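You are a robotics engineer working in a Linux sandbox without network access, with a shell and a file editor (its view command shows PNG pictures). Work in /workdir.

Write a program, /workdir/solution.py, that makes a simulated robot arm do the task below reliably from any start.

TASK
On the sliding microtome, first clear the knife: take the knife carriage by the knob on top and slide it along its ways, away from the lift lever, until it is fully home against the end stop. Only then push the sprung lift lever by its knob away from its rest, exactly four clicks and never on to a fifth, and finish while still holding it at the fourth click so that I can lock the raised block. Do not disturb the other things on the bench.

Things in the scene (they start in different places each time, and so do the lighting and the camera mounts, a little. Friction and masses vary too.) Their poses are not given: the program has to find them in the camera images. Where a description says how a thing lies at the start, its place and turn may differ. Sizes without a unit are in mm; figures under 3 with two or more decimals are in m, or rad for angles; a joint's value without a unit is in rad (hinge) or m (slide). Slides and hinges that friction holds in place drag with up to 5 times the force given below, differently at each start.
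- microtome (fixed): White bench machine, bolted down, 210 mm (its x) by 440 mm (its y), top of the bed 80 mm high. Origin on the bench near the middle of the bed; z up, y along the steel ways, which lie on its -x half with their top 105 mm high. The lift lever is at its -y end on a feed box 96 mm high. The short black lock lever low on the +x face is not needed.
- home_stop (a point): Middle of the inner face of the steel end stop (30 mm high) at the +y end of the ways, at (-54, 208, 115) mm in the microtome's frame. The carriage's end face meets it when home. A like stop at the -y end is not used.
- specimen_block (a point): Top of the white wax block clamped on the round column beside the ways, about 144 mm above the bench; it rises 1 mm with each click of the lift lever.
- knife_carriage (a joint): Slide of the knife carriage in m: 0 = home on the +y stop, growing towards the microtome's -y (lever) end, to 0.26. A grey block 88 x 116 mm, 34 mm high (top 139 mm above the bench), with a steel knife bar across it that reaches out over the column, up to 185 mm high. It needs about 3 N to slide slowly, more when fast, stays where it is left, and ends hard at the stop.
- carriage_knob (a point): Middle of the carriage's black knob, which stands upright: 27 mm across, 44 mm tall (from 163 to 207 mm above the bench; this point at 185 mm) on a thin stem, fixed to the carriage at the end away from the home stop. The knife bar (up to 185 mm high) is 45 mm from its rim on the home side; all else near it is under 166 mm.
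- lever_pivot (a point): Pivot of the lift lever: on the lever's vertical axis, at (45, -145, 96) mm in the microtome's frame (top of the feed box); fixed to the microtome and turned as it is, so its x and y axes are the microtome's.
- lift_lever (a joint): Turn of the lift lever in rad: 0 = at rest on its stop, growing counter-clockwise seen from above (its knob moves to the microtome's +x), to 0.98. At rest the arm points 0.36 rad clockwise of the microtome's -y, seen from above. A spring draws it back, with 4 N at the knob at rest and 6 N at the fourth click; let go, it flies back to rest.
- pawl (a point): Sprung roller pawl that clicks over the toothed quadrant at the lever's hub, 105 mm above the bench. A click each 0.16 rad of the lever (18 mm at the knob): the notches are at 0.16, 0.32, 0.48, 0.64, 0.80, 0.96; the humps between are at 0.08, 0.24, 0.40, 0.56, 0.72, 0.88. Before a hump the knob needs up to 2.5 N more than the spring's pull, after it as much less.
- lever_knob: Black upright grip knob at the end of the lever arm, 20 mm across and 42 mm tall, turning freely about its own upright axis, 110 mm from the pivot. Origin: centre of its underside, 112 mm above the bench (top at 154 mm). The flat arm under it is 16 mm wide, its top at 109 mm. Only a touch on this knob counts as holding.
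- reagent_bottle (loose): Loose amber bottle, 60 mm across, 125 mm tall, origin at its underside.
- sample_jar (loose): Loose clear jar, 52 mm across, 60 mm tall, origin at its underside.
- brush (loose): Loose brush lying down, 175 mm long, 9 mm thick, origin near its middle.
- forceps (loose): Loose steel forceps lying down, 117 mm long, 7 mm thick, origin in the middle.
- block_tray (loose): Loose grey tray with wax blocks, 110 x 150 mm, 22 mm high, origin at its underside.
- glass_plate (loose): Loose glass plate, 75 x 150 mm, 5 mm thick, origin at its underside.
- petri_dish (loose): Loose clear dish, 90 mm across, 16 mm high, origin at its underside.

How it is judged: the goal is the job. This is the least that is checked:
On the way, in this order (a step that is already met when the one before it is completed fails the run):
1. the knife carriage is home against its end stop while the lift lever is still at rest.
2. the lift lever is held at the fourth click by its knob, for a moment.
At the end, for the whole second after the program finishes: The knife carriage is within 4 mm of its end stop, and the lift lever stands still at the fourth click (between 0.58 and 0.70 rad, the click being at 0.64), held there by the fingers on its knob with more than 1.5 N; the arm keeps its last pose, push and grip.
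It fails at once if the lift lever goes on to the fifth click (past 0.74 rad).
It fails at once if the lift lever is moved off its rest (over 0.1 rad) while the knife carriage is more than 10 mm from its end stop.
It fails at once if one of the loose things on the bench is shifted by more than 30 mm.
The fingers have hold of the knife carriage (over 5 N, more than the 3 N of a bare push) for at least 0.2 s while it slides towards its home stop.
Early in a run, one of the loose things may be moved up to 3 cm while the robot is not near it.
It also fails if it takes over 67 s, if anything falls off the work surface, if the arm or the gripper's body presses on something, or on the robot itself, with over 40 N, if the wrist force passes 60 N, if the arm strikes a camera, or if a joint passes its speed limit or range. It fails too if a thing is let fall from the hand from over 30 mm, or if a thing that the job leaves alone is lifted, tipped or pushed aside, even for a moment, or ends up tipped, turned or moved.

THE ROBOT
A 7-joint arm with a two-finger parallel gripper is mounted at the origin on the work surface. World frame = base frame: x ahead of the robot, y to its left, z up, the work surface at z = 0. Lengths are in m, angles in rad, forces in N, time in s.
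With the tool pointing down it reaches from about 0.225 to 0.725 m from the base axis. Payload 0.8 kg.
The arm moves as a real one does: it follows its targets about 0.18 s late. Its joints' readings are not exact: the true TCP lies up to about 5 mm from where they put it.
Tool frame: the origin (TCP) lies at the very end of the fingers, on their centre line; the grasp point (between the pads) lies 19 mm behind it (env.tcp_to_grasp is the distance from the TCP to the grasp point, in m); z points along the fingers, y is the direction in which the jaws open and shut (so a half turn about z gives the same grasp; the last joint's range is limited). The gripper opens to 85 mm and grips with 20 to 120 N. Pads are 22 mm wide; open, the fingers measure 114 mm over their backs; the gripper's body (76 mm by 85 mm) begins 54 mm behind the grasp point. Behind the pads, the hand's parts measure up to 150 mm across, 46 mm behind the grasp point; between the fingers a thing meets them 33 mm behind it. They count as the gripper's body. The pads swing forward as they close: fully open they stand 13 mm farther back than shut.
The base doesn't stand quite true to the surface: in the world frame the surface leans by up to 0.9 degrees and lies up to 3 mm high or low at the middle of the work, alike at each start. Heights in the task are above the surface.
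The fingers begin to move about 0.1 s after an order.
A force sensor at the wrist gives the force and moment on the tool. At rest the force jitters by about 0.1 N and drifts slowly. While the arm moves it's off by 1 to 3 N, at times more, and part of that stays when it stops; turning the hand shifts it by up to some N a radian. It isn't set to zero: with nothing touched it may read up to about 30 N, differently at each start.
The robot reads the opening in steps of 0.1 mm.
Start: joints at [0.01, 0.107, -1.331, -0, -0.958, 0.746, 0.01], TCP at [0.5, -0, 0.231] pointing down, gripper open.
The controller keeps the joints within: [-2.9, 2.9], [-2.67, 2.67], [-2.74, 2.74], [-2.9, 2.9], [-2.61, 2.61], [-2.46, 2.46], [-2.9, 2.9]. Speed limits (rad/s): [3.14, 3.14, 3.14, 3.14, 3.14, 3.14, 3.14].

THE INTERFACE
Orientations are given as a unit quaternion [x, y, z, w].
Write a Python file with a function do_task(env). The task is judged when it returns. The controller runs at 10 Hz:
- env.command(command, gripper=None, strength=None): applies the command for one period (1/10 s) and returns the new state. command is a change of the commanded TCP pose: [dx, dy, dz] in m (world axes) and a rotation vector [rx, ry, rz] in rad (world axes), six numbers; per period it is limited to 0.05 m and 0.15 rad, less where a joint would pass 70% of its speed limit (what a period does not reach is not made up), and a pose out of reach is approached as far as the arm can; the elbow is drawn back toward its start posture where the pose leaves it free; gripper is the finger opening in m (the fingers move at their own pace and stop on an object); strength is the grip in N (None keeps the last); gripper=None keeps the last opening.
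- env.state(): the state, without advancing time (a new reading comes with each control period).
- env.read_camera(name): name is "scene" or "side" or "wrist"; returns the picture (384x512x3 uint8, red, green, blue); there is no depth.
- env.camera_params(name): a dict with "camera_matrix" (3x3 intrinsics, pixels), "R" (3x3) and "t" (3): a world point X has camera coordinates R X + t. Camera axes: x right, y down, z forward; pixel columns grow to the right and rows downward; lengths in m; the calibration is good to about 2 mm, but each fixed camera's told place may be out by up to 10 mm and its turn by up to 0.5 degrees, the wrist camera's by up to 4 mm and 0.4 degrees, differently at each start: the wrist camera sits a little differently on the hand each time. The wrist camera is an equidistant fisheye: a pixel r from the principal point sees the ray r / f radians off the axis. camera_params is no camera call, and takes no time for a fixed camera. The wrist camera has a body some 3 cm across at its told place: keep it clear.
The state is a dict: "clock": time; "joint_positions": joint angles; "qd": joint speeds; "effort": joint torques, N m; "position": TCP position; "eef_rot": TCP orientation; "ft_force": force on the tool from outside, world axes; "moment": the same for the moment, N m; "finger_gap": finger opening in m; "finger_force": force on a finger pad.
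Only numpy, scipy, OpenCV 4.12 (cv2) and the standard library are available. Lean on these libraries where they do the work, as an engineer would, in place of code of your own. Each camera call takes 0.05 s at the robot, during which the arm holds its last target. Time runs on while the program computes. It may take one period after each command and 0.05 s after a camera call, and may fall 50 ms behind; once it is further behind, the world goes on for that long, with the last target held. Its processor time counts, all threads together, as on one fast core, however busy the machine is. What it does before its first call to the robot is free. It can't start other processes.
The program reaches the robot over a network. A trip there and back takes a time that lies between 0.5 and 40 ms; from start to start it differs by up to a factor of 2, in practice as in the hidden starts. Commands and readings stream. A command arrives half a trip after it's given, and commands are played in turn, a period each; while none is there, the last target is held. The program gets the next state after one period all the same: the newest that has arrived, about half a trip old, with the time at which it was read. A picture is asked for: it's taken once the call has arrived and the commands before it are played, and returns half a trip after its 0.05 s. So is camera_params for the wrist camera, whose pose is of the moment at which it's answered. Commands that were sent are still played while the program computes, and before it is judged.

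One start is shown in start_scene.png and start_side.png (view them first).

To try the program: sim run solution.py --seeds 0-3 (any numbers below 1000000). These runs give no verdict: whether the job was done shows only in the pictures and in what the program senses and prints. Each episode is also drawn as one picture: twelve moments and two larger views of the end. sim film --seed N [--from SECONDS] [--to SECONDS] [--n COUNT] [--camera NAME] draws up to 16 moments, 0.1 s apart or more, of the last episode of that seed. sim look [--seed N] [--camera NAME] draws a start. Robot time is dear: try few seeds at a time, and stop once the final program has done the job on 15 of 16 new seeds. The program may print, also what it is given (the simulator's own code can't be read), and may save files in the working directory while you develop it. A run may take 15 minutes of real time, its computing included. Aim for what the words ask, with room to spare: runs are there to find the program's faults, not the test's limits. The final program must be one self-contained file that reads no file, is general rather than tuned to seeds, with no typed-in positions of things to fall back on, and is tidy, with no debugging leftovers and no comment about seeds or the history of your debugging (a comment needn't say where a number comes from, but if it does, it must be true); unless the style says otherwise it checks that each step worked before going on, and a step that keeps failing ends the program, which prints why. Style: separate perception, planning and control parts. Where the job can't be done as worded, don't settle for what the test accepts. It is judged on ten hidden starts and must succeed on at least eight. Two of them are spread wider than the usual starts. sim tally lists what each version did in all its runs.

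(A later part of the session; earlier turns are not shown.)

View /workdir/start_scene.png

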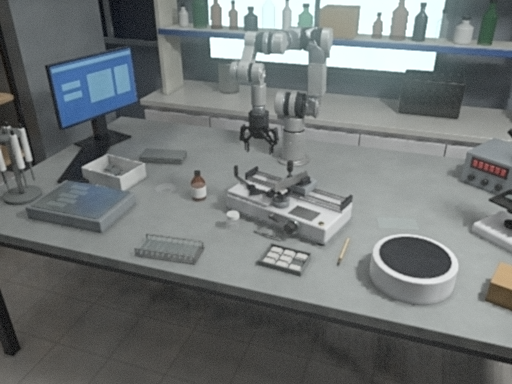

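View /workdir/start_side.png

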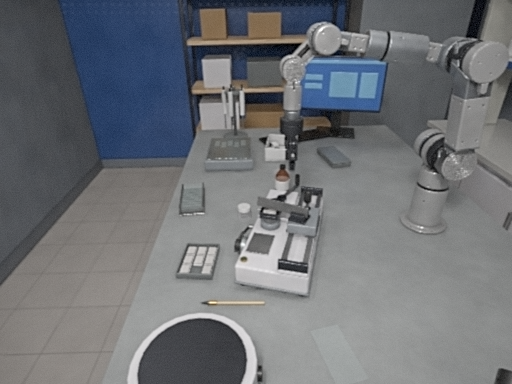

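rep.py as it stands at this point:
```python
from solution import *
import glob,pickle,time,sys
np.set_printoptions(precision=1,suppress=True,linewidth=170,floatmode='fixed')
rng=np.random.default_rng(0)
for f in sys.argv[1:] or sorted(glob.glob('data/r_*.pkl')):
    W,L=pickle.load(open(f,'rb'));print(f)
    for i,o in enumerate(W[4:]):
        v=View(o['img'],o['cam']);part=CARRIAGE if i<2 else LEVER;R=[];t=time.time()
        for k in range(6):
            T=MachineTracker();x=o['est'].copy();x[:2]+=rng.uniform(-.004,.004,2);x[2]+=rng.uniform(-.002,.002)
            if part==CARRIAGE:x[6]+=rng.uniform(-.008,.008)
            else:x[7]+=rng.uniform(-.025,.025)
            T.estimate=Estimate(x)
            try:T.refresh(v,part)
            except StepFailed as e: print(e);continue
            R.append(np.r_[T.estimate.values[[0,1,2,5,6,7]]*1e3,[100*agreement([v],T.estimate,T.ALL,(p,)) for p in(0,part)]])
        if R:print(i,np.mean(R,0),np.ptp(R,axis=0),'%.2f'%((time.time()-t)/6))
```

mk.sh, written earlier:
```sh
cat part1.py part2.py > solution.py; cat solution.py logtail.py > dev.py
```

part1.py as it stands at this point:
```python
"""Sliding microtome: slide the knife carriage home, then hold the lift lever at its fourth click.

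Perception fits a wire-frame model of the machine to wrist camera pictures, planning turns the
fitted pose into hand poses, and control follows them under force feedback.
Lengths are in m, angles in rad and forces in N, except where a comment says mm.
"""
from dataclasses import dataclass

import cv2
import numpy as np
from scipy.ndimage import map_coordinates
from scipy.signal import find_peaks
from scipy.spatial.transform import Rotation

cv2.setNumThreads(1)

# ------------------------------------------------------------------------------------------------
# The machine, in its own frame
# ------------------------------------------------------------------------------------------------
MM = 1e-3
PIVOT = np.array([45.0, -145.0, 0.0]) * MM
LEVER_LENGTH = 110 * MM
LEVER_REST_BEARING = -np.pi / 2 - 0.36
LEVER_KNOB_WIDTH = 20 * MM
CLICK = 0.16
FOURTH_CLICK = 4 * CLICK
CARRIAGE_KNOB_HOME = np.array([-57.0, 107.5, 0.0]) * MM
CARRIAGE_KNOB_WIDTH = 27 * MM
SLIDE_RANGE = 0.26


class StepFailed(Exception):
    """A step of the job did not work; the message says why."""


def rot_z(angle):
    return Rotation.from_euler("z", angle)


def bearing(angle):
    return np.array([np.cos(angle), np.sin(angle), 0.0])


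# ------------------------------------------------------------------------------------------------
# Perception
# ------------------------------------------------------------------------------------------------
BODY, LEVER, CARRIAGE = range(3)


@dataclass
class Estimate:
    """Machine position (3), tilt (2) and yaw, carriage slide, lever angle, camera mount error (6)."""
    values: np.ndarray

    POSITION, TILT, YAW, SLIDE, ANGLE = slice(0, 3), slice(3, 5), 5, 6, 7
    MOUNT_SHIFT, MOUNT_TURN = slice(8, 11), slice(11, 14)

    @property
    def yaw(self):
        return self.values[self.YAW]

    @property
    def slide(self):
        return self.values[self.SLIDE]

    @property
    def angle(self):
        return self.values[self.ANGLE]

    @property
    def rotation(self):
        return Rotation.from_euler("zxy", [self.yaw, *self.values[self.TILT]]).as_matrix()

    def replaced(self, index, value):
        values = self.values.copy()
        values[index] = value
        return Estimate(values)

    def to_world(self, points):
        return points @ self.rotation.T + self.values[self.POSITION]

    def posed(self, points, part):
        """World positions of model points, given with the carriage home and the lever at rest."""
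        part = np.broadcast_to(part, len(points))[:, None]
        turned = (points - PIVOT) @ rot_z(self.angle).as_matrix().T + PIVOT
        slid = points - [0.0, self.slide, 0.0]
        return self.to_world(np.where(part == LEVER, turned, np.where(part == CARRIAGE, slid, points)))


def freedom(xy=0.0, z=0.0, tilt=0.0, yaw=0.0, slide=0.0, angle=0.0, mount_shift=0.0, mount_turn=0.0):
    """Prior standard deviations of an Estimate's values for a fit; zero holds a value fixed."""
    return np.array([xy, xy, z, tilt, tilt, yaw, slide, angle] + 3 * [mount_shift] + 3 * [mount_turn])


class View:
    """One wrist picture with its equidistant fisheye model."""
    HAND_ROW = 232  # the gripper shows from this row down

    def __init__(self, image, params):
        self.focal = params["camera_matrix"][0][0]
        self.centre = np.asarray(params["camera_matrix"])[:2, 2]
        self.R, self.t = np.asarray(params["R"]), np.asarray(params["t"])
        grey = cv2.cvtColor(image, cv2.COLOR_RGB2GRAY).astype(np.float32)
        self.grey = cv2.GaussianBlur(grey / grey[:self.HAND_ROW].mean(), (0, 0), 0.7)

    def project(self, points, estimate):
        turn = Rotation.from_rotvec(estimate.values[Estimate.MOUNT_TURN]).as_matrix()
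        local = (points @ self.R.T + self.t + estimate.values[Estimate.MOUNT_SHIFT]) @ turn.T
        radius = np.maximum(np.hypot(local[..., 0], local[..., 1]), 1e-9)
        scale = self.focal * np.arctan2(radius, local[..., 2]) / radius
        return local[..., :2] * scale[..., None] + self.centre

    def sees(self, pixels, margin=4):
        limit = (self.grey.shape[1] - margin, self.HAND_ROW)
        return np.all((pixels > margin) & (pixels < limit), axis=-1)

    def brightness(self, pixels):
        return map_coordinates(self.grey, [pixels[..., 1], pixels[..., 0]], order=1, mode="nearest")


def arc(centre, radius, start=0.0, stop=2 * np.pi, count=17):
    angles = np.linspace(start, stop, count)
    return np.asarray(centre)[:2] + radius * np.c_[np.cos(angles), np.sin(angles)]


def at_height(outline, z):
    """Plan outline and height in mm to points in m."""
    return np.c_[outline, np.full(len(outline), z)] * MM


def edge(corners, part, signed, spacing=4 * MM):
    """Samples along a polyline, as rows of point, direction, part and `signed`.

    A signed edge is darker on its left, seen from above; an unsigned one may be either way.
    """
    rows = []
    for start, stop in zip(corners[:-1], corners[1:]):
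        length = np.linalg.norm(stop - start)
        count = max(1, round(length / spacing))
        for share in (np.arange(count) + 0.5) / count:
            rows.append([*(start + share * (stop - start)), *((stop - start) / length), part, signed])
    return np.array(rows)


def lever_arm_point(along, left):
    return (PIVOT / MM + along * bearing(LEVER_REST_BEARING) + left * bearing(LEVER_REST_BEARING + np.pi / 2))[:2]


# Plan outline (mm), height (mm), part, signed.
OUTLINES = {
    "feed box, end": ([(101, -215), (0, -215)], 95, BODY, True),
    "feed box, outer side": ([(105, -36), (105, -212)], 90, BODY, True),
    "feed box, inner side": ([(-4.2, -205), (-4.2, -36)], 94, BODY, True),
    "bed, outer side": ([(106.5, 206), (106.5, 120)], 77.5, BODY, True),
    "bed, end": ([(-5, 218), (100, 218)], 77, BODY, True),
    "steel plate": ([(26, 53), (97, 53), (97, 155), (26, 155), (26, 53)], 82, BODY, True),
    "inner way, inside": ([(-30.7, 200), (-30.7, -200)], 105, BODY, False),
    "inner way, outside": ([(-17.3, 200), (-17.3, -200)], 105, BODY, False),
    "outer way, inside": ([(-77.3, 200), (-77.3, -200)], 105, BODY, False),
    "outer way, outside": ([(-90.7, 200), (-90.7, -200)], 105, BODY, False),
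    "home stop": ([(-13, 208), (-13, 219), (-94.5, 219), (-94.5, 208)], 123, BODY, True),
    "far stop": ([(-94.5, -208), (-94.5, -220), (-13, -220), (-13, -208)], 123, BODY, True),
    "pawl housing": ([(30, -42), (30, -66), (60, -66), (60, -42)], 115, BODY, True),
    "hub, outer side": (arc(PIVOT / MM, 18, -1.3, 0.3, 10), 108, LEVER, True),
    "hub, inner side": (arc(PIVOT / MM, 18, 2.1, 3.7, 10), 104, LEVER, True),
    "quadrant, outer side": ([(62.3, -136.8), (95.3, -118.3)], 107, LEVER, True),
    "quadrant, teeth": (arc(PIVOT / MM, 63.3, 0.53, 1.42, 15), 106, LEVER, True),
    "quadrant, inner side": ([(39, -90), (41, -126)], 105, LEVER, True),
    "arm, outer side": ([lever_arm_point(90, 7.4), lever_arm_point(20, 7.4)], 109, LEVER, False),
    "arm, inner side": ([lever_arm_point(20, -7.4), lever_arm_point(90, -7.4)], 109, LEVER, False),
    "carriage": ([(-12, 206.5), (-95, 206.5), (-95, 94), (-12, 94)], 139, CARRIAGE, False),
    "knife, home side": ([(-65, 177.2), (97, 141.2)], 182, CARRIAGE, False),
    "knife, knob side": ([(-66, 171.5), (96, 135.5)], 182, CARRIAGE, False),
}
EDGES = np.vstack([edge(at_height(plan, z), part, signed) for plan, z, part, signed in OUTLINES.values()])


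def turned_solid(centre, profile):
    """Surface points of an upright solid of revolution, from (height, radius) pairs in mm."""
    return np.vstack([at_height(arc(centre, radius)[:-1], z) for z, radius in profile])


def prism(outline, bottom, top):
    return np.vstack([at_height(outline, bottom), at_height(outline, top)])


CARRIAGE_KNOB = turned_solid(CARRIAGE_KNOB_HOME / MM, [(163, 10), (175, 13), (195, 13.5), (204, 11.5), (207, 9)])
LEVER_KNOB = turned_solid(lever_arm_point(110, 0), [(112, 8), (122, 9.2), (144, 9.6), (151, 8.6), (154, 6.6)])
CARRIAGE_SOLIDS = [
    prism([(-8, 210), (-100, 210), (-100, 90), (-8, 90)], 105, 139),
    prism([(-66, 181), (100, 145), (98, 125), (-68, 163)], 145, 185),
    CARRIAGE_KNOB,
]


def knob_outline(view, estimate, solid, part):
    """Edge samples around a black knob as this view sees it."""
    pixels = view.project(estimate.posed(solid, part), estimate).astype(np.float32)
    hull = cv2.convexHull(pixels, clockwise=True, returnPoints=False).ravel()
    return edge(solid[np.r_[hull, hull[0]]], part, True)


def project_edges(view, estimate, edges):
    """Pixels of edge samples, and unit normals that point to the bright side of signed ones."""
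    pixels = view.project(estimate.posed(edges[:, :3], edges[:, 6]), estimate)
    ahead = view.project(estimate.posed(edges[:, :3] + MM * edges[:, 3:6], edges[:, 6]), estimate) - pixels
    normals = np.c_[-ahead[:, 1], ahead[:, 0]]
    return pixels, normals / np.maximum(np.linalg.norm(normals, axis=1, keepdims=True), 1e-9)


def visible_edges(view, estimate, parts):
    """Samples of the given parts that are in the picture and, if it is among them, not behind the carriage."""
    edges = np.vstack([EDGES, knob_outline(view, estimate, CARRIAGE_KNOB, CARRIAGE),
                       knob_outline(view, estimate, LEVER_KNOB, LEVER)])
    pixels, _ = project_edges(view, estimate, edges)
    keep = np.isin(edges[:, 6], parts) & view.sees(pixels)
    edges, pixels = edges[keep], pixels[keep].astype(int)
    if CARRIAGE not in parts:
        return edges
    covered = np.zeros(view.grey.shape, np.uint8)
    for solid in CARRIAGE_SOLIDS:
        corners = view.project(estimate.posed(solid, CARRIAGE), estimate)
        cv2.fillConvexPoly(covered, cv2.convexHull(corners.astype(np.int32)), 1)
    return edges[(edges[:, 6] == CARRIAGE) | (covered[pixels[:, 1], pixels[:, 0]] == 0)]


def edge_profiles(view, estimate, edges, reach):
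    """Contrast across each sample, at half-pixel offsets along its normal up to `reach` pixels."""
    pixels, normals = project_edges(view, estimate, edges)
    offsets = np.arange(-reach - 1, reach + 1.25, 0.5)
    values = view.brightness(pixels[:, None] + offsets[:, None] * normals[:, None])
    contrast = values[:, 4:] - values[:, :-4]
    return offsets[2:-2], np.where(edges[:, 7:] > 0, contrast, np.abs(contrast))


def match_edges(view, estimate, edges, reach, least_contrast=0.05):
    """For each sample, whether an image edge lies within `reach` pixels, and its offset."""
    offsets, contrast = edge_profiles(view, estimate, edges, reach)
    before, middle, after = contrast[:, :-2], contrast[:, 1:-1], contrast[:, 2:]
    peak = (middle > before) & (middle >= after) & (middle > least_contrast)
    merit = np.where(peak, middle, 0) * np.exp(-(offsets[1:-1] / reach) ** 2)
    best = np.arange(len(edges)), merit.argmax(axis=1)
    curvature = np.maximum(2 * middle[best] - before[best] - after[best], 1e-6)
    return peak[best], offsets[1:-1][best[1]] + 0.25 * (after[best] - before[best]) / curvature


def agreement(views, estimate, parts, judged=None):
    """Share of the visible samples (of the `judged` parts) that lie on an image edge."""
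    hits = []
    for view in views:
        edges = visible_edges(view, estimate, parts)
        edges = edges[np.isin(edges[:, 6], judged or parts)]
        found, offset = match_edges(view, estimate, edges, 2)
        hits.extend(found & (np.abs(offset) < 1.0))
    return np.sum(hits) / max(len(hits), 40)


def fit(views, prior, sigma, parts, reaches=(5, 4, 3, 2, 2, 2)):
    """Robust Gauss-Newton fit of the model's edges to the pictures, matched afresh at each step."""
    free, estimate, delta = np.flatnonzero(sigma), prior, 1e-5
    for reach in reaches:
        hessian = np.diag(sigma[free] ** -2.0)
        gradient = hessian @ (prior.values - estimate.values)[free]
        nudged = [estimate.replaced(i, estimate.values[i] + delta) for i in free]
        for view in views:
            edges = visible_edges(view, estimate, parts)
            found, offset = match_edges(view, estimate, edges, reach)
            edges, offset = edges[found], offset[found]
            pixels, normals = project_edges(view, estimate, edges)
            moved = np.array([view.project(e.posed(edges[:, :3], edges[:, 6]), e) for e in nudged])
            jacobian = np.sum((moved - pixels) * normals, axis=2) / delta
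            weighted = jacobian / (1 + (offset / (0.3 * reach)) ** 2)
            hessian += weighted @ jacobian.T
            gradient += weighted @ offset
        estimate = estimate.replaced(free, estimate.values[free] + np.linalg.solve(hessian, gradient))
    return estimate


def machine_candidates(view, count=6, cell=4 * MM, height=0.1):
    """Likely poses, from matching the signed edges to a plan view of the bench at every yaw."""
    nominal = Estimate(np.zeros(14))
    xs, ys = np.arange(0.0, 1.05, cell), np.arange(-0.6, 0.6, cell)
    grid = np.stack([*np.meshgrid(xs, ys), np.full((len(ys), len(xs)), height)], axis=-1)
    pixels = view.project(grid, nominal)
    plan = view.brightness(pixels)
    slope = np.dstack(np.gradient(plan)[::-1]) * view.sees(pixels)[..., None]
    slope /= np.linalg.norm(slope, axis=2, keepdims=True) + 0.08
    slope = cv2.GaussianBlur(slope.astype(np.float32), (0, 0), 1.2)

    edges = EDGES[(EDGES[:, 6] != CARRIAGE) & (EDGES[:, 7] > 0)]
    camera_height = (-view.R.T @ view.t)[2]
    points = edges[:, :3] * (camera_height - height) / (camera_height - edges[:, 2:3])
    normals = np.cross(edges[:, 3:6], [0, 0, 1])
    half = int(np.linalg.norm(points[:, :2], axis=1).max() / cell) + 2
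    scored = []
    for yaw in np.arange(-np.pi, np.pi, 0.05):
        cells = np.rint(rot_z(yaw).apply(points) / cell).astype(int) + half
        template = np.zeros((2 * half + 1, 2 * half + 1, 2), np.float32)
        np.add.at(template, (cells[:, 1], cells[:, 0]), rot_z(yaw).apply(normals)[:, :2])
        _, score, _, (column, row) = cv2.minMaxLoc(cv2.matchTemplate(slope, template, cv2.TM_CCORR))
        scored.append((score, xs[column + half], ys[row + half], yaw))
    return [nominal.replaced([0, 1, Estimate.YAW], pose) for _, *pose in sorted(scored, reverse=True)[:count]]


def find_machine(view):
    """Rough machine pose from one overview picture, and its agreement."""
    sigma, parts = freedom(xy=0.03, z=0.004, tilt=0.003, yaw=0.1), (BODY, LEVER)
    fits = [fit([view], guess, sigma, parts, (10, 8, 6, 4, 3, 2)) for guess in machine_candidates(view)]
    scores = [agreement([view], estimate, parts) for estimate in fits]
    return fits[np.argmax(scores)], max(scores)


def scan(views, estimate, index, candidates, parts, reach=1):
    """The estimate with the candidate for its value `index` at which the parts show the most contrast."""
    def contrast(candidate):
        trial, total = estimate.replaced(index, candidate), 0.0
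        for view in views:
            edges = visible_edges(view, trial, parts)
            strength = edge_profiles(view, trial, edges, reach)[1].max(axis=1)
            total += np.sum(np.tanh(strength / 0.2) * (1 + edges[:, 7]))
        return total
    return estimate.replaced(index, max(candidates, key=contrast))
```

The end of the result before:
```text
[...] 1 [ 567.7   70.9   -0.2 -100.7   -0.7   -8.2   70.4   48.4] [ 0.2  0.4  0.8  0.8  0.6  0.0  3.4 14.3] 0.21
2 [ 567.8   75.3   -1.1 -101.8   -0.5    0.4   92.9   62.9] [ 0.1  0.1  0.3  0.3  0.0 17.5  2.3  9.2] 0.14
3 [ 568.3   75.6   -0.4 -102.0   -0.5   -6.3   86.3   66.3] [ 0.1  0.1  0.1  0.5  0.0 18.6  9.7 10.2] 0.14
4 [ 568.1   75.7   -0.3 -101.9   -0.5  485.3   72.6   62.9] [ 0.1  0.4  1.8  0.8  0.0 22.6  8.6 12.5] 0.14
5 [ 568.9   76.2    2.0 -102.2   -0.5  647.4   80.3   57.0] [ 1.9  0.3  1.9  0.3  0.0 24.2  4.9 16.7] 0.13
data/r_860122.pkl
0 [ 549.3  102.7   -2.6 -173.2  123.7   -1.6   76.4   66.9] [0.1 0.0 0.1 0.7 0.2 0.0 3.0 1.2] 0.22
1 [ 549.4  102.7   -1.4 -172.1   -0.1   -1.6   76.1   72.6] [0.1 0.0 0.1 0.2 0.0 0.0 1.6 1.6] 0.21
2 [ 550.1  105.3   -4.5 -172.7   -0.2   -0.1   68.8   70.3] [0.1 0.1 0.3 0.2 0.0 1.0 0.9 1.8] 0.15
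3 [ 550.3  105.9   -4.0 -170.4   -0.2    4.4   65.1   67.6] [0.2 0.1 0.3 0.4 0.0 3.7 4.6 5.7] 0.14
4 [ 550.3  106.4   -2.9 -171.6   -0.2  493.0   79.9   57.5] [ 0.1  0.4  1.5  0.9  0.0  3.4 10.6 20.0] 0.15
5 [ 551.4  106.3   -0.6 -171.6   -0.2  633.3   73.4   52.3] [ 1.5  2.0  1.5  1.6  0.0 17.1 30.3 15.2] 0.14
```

```bash
cd /workdir; python3 - <<'E'
s=open('part1.py').read()
s=s.replace("[lever_arm_point(90, 7.4), lever_arm_point(20, 7.4)], 109, LEVER, False","[lever_arm_point(76, 8), lever_arm_point(20, 8)], 108, LEVER, True")
s=s.replace("[lever_arm_point(20, -7.4), lever_arm_point(90, -7.4)], 109, LEVER, False","[lever_arm_point(20, -8), lever_arm_point(76, -8)], 108, LEVER, True")
s=s.replace("def edge(corners, part, signed, spacing=4 * MM):","def edge(corners, part, signed):").replace("    rows = []\n    for start","    rows, spacing = [], (2 if part == LEVER else 4) * MM\n    for start")
open('part1.py','w').write(s)
E
sh mk.sh; python3 rep.py; python3 cal.py | egrep "feed|arm|hub|quad|far"
```

```bash
cd /workdir; for s in $(seq 4 33); do sim look --seed $s --camera wrist; done | awk '{print $2}' > l.txt; python3 -c "
import cv2,numpy as np
I=[cv2.putText(cv2.resize(cv2.imread(f.strip()),(384,288)),str(i+4),(170,280),0,.8,(0,255,255),2) for i,f in enumerate(open('l.txt'))]
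cv2.imwrite('m.png',np.vstack([np.hstack(I[5*i:5*i+5]) for i in range(6)]))"
```

View /workdir/m.png

```text
data/r_182310.pkl
0 [ 544.1   -6.8   -2.5 -194.2  155.3    2.1   85.2   72.5] [0.0 0.1 0.2 0.0 0.1 0.0 0.5 1.2] 0.27
1 [ 545.1   -8.0   -2.1 -194.2   -0.2  -11.6   81.7   70.1] [0.1 0.1 0.4 1.0 0.1 0.0 4.1 5.3] 0.29
2 [ 545.3   -4.8   -2.6 -190.9   -0.2    4.5   90.0   60.4] [0.1 0.2 0.4 1.0 0.0 4.0 1.8 4.7] 0.18
3 [ 545.7   -4.5   -1.1 -190.0   -0.2    1.1   77.2   50.3] [ 0.1  0.2  2.0  6.2  0.0 15.4 23.1  6.1] 0.18
4 [ 545.7   -4.0    1.3 -190.4   -0.2  494.4   77.1   62.7] [0.3 0.1 0.5 0.6 0.0 5.2 7.3 2.3] 0.18
5 [ 546.8   -4.8    3.0 -190.2   -0.2  634.0   89.1   51.9] [ 0.8  2.0  0.4  2.3  0.0  8.9  9.6 14.5] 0.18
data/r_58272.pkl
0 [ 538.3  -26.3   -0.4 -289.9  178.1   -1.1   89.3   61.3] [0.0 0.0 0.2 0.1 0.1 0.0 0.4 1.2] 0.29
1 [ 539.3  -27.7   -0.7 -291.9   -0.8   -1.2   81.6   62.2] [0.1 0.2 0.4 0.6 0.1 0.0 4.1 4.2] 0.27
2 [ 541.7  -26.0    1.0 -287.6    2.4   10.8   53.6   54.7] [0.3 0.2 1.3 1.4 0.0 2.4 3.4 3.9] 0.19
only 25% of the lift lever's edges show where expected
3 [ 542.3  -26.9    1.0 -289.3    2.4    6.2   58.5   52.3] [0.4 0.6 1.3 5.3 0.0 6.6 9.4 4.7] 0.18
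only 29% of the lift lever's edges show where expected
4 [ 541.9  -26.4    1.1 -285.2    2.4    4.4   59.4   48.9] [ 1.1  1.1  1.0  5.4  0.0 15.6 21.2 26.8] 0.16
only 24% of the lift lever's edges show where expected
only 23% of the lift lever's edges show where expected
only 24% of the lift lever's edges show where expected
only 17% of the lift lever's edges show where expected
only 17% of the lift lever's edges show where expected
only 16% of the lift lever's edges show where expected
data/r_782027.pkl
0 [ 567.4   71.5   -1.5 -103.2   99.7   -4.0   83.2   60.6] [ 0.1  0.1  0.2  0.2  0.5  0.0  0.7 11.9] 0.28
1 [ 567.7   70.9   -0.1 -101.3   -0.6   -8.2   69.5   47.1] [ 0.2  0.3  0.6  0.5  0.7  0.0  1.5 13.1] 0.26
2 [ 567.9   75.2   -1.1 -102.2   -0.5    5.0   94.0   58.7] [0.0 0.1 0.3 0.2 0.0 2.1 0.9 1.9] 0.18
3 [ 568.5   75.5   -0.3 -102.7   -0.5    0.3   90.4   52.8] [0.1 0.1 0.1 0.8 0.0 2.0 7.0 2.6] 0.18
only 29% of the lift lever's edges show where expected
4 [ 568.2   75.7   -0.1 -102.1   -0.5  488.2   73.4   61.1] [0.2 0.4 1.7 0.6 0.0 4.9 9.7 6.6] 0.18
5 [ 568.7   76.1    1.9 -102.7   -0.5  642.2   81.2   52.6] [ 1.7  0.4  1.8  1.4  0.0 25.1  5.9 14.4] 0.18
data/r_860122.pkl
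0 [ 549.1  102.7   -2.7 -173.1  123.6   -1.6   77.8   66.4] [0.3 0.0 0.2 1.4 0.3 0.0 5.1 2.4] 0.29
1 [ 549.4  102.7   -1.3 -172.5   -0.1   -1.6   74.7   72.2] [0.1 0.0 0.1 0.3 0.0 0.0 0.9 1.6] 0.27
2 [ 550.0  105.3   -4.4 -172.3   -0.2   -0.8   67.1   63.1] [0.0 0.1 0.3 0.1 0.0 0.9 0.4 1.4] 0.19
3 [ 550.2  105.9   -4.0 -170.3   -0.2   -5.1   63.1   46.0] [0.3 0.2 0.4 0.6 0.0 7.7 7.7 3.5] 0.18
4 [ 550.2  106.4   -2.8 -171.7   -0.2  480.1   80.4   39.3] [ 0.4  0.4  1.5  1.1  0.0 50.3 10.5 18.7] 0.17
5 [ 550.0  105.8   -1.9 -171.4   -0.2  620.2   67.0   47.8] [ 1.8  1.7  3.2  2.9  0.0 31.8 18.9 20.4] 0.19
Traceback (most recent call last):
  File "/workdir/cal.py", line 13, in <module>
    d,V,e=solve(s);runs.append([[v,e] for v in V])
          ~~~~~^^^
  File "/workdir/off.py", line 14, in solve
    e=scan_joint(V[1:3],e,6,2,np.arange(0,.261,.003));print(e.slide,time.time()-t)
      ^^^^^^^^^^
NameError: name 'scan_joint' is not defined
```

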